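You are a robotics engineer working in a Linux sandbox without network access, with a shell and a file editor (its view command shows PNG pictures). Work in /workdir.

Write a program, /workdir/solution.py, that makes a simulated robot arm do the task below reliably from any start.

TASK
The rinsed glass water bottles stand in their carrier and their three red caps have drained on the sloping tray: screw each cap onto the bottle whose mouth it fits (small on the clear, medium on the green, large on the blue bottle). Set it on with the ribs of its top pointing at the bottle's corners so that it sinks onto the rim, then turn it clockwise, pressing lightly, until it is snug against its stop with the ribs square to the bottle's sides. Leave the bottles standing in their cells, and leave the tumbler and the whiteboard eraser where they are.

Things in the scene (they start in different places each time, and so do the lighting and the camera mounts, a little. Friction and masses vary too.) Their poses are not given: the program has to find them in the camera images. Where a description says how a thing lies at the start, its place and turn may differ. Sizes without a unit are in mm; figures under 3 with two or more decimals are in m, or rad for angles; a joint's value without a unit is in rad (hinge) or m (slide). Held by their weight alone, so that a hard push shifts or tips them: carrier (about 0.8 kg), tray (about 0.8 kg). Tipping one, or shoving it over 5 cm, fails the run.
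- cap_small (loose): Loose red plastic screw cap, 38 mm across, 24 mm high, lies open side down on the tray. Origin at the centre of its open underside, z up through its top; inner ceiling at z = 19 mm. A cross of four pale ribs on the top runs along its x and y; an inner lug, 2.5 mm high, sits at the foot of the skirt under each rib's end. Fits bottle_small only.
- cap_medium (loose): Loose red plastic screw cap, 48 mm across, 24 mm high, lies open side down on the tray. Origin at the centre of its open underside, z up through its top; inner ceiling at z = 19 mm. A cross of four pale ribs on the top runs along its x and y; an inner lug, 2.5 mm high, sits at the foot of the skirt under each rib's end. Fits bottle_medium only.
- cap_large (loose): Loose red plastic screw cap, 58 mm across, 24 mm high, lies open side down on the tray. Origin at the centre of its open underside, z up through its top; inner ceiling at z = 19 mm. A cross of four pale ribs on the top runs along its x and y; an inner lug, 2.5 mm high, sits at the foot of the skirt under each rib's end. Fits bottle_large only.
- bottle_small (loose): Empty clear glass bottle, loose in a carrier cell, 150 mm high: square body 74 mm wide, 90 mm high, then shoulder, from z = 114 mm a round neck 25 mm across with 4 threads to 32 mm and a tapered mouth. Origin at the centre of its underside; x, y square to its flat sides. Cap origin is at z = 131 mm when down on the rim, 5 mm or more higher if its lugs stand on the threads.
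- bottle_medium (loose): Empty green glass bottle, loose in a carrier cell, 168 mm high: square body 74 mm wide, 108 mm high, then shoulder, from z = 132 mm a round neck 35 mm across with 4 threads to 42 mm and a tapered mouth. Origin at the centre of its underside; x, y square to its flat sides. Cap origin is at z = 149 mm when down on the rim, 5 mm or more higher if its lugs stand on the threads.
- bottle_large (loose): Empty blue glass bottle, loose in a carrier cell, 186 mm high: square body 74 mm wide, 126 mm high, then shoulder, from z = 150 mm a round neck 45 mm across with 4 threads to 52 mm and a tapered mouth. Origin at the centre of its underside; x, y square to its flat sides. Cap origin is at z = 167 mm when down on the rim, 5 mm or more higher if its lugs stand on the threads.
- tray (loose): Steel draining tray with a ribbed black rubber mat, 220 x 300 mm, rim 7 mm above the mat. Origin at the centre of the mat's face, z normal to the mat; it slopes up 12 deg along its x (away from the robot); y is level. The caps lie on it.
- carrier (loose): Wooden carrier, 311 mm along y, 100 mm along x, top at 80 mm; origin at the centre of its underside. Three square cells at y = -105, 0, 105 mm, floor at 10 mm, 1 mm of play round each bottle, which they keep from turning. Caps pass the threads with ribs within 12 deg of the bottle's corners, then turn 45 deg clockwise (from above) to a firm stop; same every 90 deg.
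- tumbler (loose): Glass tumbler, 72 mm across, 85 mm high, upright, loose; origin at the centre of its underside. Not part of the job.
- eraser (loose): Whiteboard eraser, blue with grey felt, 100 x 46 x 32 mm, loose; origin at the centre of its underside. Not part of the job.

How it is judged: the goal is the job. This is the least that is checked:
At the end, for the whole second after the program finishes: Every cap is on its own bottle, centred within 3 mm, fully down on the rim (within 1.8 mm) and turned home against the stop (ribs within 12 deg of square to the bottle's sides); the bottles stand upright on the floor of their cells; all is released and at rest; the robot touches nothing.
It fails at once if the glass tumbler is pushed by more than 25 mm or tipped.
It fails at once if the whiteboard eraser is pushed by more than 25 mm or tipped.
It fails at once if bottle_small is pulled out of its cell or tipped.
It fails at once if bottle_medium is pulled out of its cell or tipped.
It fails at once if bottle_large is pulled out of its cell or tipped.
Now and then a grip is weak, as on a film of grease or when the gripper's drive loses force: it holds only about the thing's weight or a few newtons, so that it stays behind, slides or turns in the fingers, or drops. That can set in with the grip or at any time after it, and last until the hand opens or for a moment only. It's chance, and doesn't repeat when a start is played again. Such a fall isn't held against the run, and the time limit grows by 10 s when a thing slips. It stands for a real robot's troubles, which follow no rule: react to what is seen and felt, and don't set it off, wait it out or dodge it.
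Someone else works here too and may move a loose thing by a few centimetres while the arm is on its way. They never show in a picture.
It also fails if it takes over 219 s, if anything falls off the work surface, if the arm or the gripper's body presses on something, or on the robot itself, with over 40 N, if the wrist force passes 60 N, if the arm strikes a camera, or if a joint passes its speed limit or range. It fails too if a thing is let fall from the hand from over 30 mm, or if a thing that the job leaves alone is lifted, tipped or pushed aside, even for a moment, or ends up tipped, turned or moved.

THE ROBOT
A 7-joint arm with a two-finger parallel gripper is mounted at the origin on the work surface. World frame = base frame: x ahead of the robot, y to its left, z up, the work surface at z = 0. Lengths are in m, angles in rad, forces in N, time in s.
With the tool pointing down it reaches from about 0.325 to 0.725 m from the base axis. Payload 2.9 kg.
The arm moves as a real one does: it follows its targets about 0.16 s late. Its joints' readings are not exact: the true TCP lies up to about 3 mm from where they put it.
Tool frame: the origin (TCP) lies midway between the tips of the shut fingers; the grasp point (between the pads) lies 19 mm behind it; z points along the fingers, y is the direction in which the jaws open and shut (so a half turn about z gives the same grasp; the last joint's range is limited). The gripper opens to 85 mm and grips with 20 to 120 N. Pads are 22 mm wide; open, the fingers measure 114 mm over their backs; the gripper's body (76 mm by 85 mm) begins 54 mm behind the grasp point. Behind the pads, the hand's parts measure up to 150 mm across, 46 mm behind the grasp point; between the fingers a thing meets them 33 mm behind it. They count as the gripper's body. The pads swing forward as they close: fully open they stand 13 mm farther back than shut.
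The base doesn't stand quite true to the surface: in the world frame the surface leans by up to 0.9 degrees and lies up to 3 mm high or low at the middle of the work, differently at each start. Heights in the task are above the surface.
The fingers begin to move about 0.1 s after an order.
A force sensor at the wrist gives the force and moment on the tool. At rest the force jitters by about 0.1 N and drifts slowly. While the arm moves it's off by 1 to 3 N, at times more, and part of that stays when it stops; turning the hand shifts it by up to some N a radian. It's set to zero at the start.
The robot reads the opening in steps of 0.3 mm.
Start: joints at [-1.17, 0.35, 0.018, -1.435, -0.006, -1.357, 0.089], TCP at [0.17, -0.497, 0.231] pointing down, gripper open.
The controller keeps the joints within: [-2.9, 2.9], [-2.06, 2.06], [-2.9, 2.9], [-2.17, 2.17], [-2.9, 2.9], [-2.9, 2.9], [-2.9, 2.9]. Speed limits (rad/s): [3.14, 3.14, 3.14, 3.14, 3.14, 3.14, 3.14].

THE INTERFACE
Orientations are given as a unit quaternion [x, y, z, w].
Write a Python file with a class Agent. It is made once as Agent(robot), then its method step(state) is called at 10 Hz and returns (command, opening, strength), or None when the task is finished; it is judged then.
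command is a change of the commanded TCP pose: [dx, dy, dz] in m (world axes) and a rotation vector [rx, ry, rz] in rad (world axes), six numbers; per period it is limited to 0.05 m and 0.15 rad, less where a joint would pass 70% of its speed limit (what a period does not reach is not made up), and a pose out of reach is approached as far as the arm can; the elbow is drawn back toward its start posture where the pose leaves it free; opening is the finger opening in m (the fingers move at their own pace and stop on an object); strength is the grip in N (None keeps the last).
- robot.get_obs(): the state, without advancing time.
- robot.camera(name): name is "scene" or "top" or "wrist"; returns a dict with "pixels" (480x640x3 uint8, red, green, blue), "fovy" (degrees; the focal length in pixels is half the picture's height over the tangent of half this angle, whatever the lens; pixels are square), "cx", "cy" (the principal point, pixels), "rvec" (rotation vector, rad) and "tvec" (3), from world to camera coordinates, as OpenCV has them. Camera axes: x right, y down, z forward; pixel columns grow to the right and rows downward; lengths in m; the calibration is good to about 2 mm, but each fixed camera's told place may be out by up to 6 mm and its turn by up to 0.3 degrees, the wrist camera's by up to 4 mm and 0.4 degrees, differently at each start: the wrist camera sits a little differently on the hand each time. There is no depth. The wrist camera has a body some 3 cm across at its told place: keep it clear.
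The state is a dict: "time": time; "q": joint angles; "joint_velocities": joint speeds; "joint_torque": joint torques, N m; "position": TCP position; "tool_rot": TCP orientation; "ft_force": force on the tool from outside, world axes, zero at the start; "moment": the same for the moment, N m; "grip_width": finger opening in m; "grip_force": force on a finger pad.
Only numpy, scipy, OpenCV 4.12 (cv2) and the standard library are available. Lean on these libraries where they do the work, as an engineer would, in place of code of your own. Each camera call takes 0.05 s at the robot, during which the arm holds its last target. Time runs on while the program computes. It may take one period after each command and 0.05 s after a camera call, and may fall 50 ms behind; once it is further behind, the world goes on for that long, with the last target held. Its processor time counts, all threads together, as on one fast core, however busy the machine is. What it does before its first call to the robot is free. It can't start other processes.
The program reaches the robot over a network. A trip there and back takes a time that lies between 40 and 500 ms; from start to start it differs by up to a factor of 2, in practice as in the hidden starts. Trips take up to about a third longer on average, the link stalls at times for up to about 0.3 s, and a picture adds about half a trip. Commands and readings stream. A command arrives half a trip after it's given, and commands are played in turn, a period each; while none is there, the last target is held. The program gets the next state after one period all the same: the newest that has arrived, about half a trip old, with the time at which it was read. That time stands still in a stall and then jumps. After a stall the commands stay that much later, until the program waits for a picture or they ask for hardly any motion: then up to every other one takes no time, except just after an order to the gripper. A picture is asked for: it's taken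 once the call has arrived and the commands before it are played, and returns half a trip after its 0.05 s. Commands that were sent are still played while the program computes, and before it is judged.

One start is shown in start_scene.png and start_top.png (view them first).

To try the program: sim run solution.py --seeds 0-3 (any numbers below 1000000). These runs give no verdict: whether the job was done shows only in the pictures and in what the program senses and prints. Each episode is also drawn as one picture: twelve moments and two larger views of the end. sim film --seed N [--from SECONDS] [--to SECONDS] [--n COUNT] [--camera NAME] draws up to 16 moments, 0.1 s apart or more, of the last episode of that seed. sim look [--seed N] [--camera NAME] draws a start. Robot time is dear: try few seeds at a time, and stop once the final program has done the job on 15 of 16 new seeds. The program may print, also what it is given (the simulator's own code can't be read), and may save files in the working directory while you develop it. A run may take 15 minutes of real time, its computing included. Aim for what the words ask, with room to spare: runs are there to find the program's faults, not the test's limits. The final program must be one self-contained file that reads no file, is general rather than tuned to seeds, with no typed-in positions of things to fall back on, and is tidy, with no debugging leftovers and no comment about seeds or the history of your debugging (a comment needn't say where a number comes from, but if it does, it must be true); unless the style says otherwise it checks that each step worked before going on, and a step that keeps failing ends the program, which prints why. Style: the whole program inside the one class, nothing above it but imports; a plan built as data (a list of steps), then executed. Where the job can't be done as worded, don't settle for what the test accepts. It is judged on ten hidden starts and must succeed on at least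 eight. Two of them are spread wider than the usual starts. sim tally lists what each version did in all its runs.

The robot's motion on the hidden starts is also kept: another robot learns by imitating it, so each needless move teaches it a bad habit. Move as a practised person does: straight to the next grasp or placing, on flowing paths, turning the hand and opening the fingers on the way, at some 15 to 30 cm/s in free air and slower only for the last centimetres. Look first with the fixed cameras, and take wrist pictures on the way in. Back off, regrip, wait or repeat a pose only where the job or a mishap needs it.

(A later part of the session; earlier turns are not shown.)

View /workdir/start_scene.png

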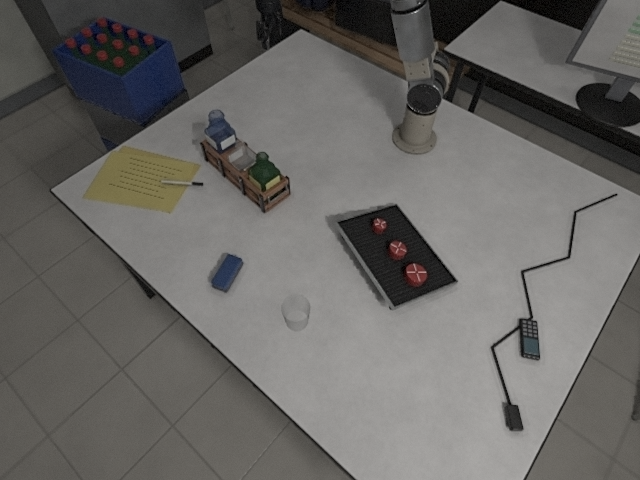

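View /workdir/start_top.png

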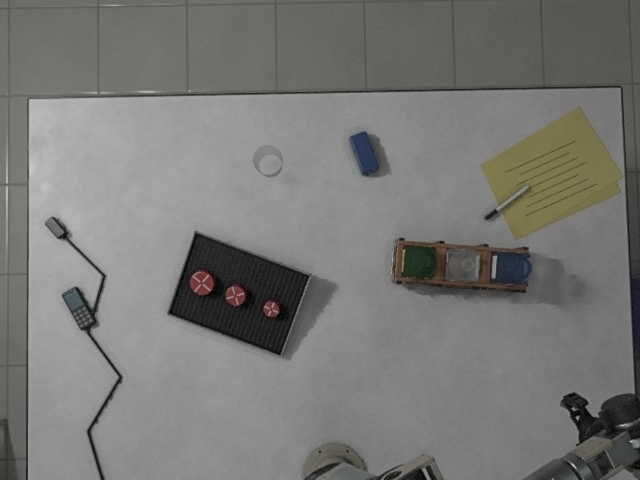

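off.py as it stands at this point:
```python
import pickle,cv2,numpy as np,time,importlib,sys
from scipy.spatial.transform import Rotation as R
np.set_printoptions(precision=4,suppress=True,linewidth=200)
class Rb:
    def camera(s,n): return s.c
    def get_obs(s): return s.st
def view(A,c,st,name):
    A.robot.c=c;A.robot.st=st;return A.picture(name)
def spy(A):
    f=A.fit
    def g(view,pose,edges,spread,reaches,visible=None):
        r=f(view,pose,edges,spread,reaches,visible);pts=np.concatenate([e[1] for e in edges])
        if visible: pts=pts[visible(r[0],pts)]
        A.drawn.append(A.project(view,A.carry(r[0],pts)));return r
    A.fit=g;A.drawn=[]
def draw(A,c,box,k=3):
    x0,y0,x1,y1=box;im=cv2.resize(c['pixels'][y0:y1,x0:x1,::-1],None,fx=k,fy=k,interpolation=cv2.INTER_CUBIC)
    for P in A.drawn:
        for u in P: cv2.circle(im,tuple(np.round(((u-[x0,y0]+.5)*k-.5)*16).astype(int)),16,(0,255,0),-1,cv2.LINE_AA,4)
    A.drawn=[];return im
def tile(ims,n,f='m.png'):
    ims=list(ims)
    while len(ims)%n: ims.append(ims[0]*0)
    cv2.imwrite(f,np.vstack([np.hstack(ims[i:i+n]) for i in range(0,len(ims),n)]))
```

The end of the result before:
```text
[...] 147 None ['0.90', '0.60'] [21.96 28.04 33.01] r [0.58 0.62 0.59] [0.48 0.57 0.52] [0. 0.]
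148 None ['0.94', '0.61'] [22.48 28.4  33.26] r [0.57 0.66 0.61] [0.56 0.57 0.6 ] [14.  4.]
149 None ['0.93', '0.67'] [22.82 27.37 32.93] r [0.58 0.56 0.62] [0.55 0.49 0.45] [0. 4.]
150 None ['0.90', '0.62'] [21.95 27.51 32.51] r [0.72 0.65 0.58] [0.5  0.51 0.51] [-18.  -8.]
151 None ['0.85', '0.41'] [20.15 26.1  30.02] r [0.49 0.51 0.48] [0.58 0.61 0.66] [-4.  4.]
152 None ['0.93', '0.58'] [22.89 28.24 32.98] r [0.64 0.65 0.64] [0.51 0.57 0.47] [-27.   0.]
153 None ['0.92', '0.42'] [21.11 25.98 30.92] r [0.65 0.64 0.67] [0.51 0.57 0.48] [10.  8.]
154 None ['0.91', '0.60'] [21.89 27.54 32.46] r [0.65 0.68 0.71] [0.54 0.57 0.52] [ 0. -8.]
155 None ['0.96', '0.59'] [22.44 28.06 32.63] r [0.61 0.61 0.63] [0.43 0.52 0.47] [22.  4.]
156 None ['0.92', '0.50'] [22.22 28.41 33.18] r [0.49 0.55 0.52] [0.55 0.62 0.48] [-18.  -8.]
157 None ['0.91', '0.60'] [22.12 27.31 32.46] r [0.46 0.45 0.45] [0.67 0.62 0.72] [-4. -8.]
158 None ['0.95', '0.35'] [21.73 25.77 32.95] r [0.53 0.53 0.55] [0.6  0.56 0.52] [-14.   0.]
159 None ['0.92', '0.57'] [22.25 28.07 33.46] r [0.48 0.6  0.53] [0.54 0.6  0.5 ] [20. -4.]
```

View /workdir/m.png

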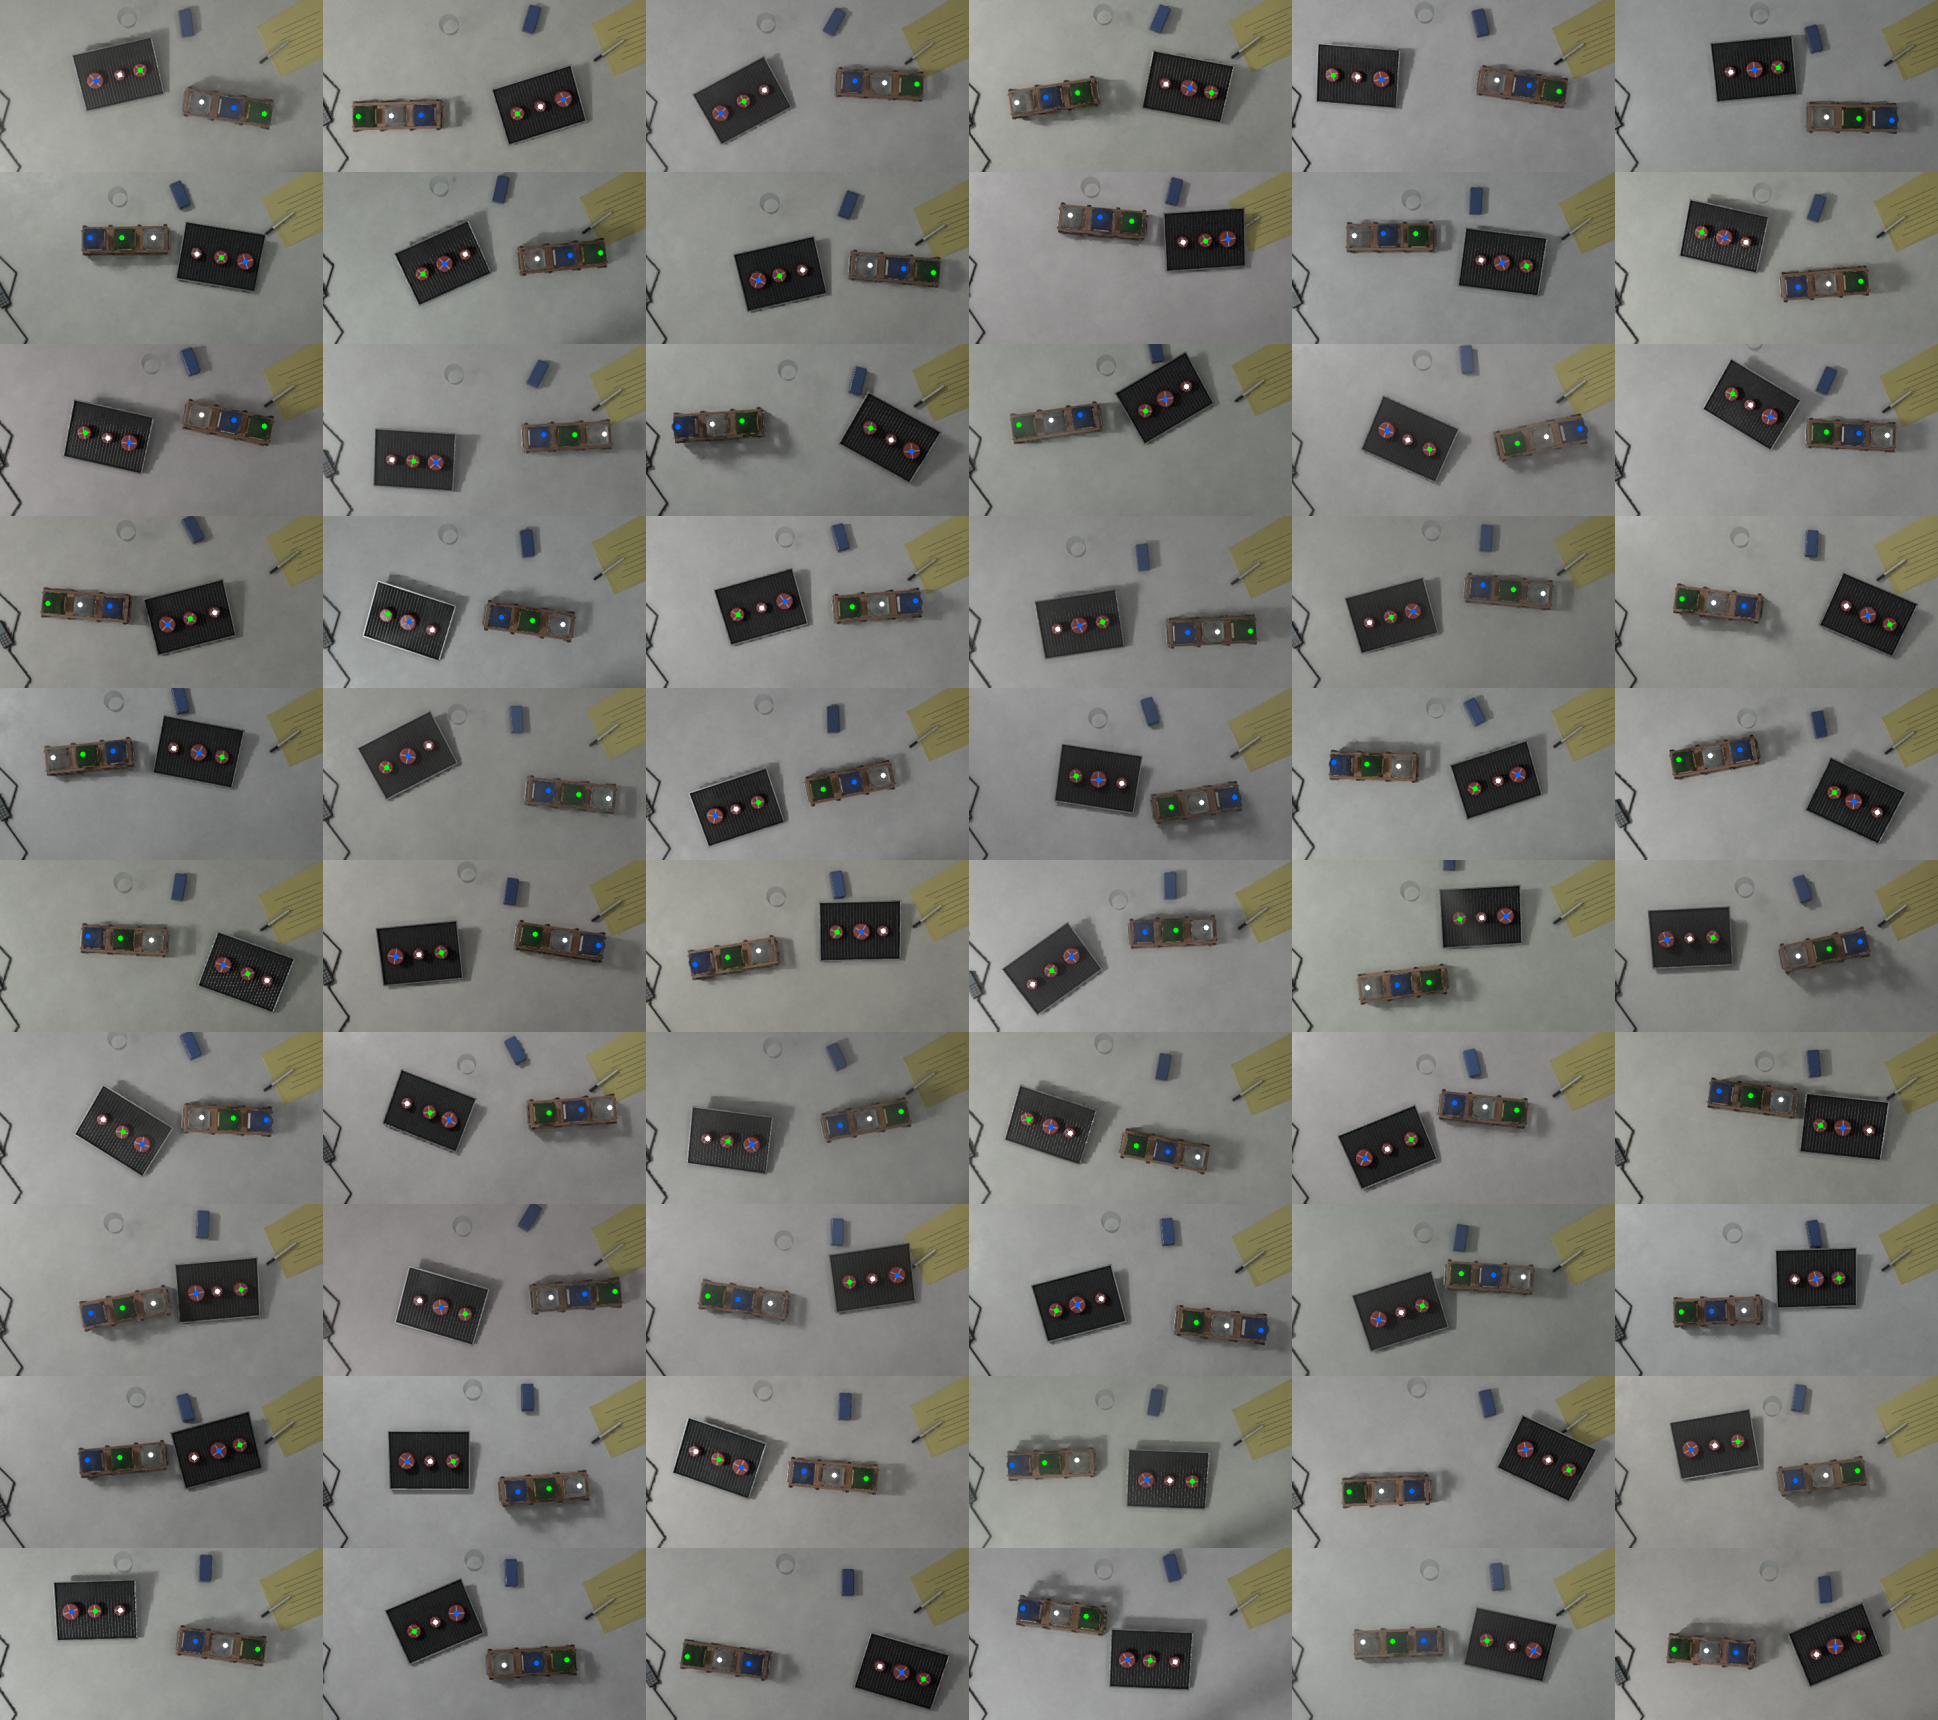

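```bash
cd /workdir; python3 - <<'E'
from off import *
ims=[]
for s in (134,119,138,143,100,151):
    im=cv2.imread(f'looks/t{s}.png');f=cv2.GaussianBlur(im.astype(np.float32),(0,0),.7);b,g,r=cv2.split(f);red=np.minimum(r-g,r-2*g+b)
    y,x=np.median(np.argwhere(red[100:400]>30),0).astype(int);y+=100
    c=lambda a:cv2.resize(a[y-50:y+50,x-80:x+80],None,fx=4,fy=4,interpolation=cv2.INTER_CUBIC)
    ims.append(np.vstack([c(im),c(cv2.cvtColor(np.clip(red/(r+10)*500,0,255).astype(np.uint8),cv2.COLOR_GRAY2BGR))]))
tile(ims,3)
E
```

View /workdir/m.png

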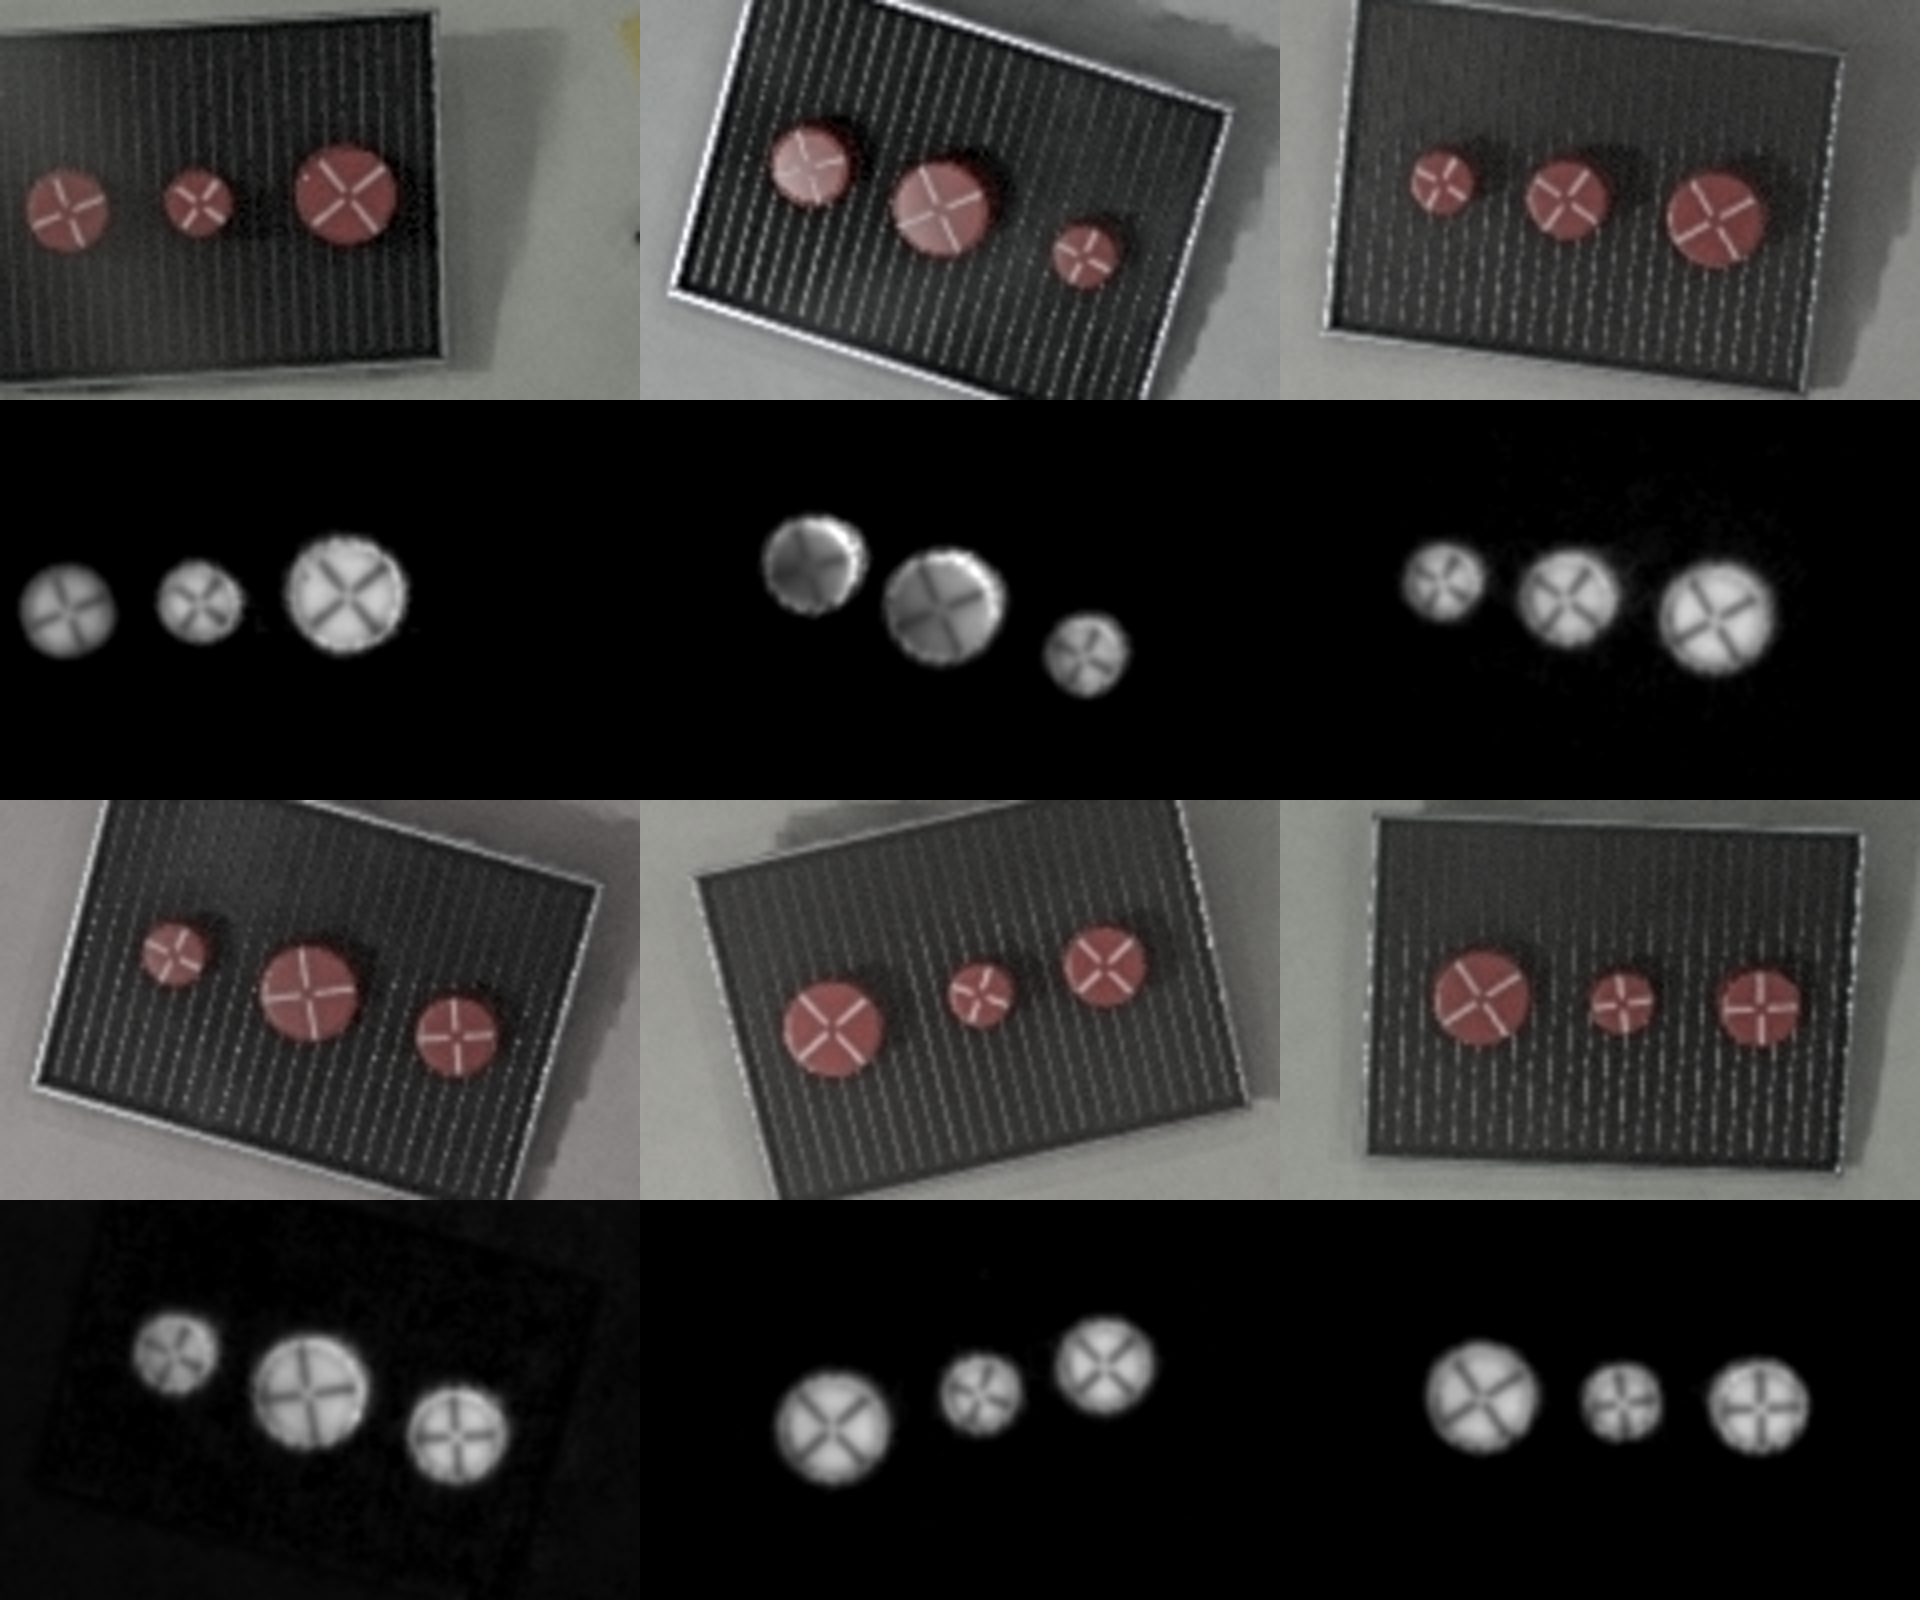

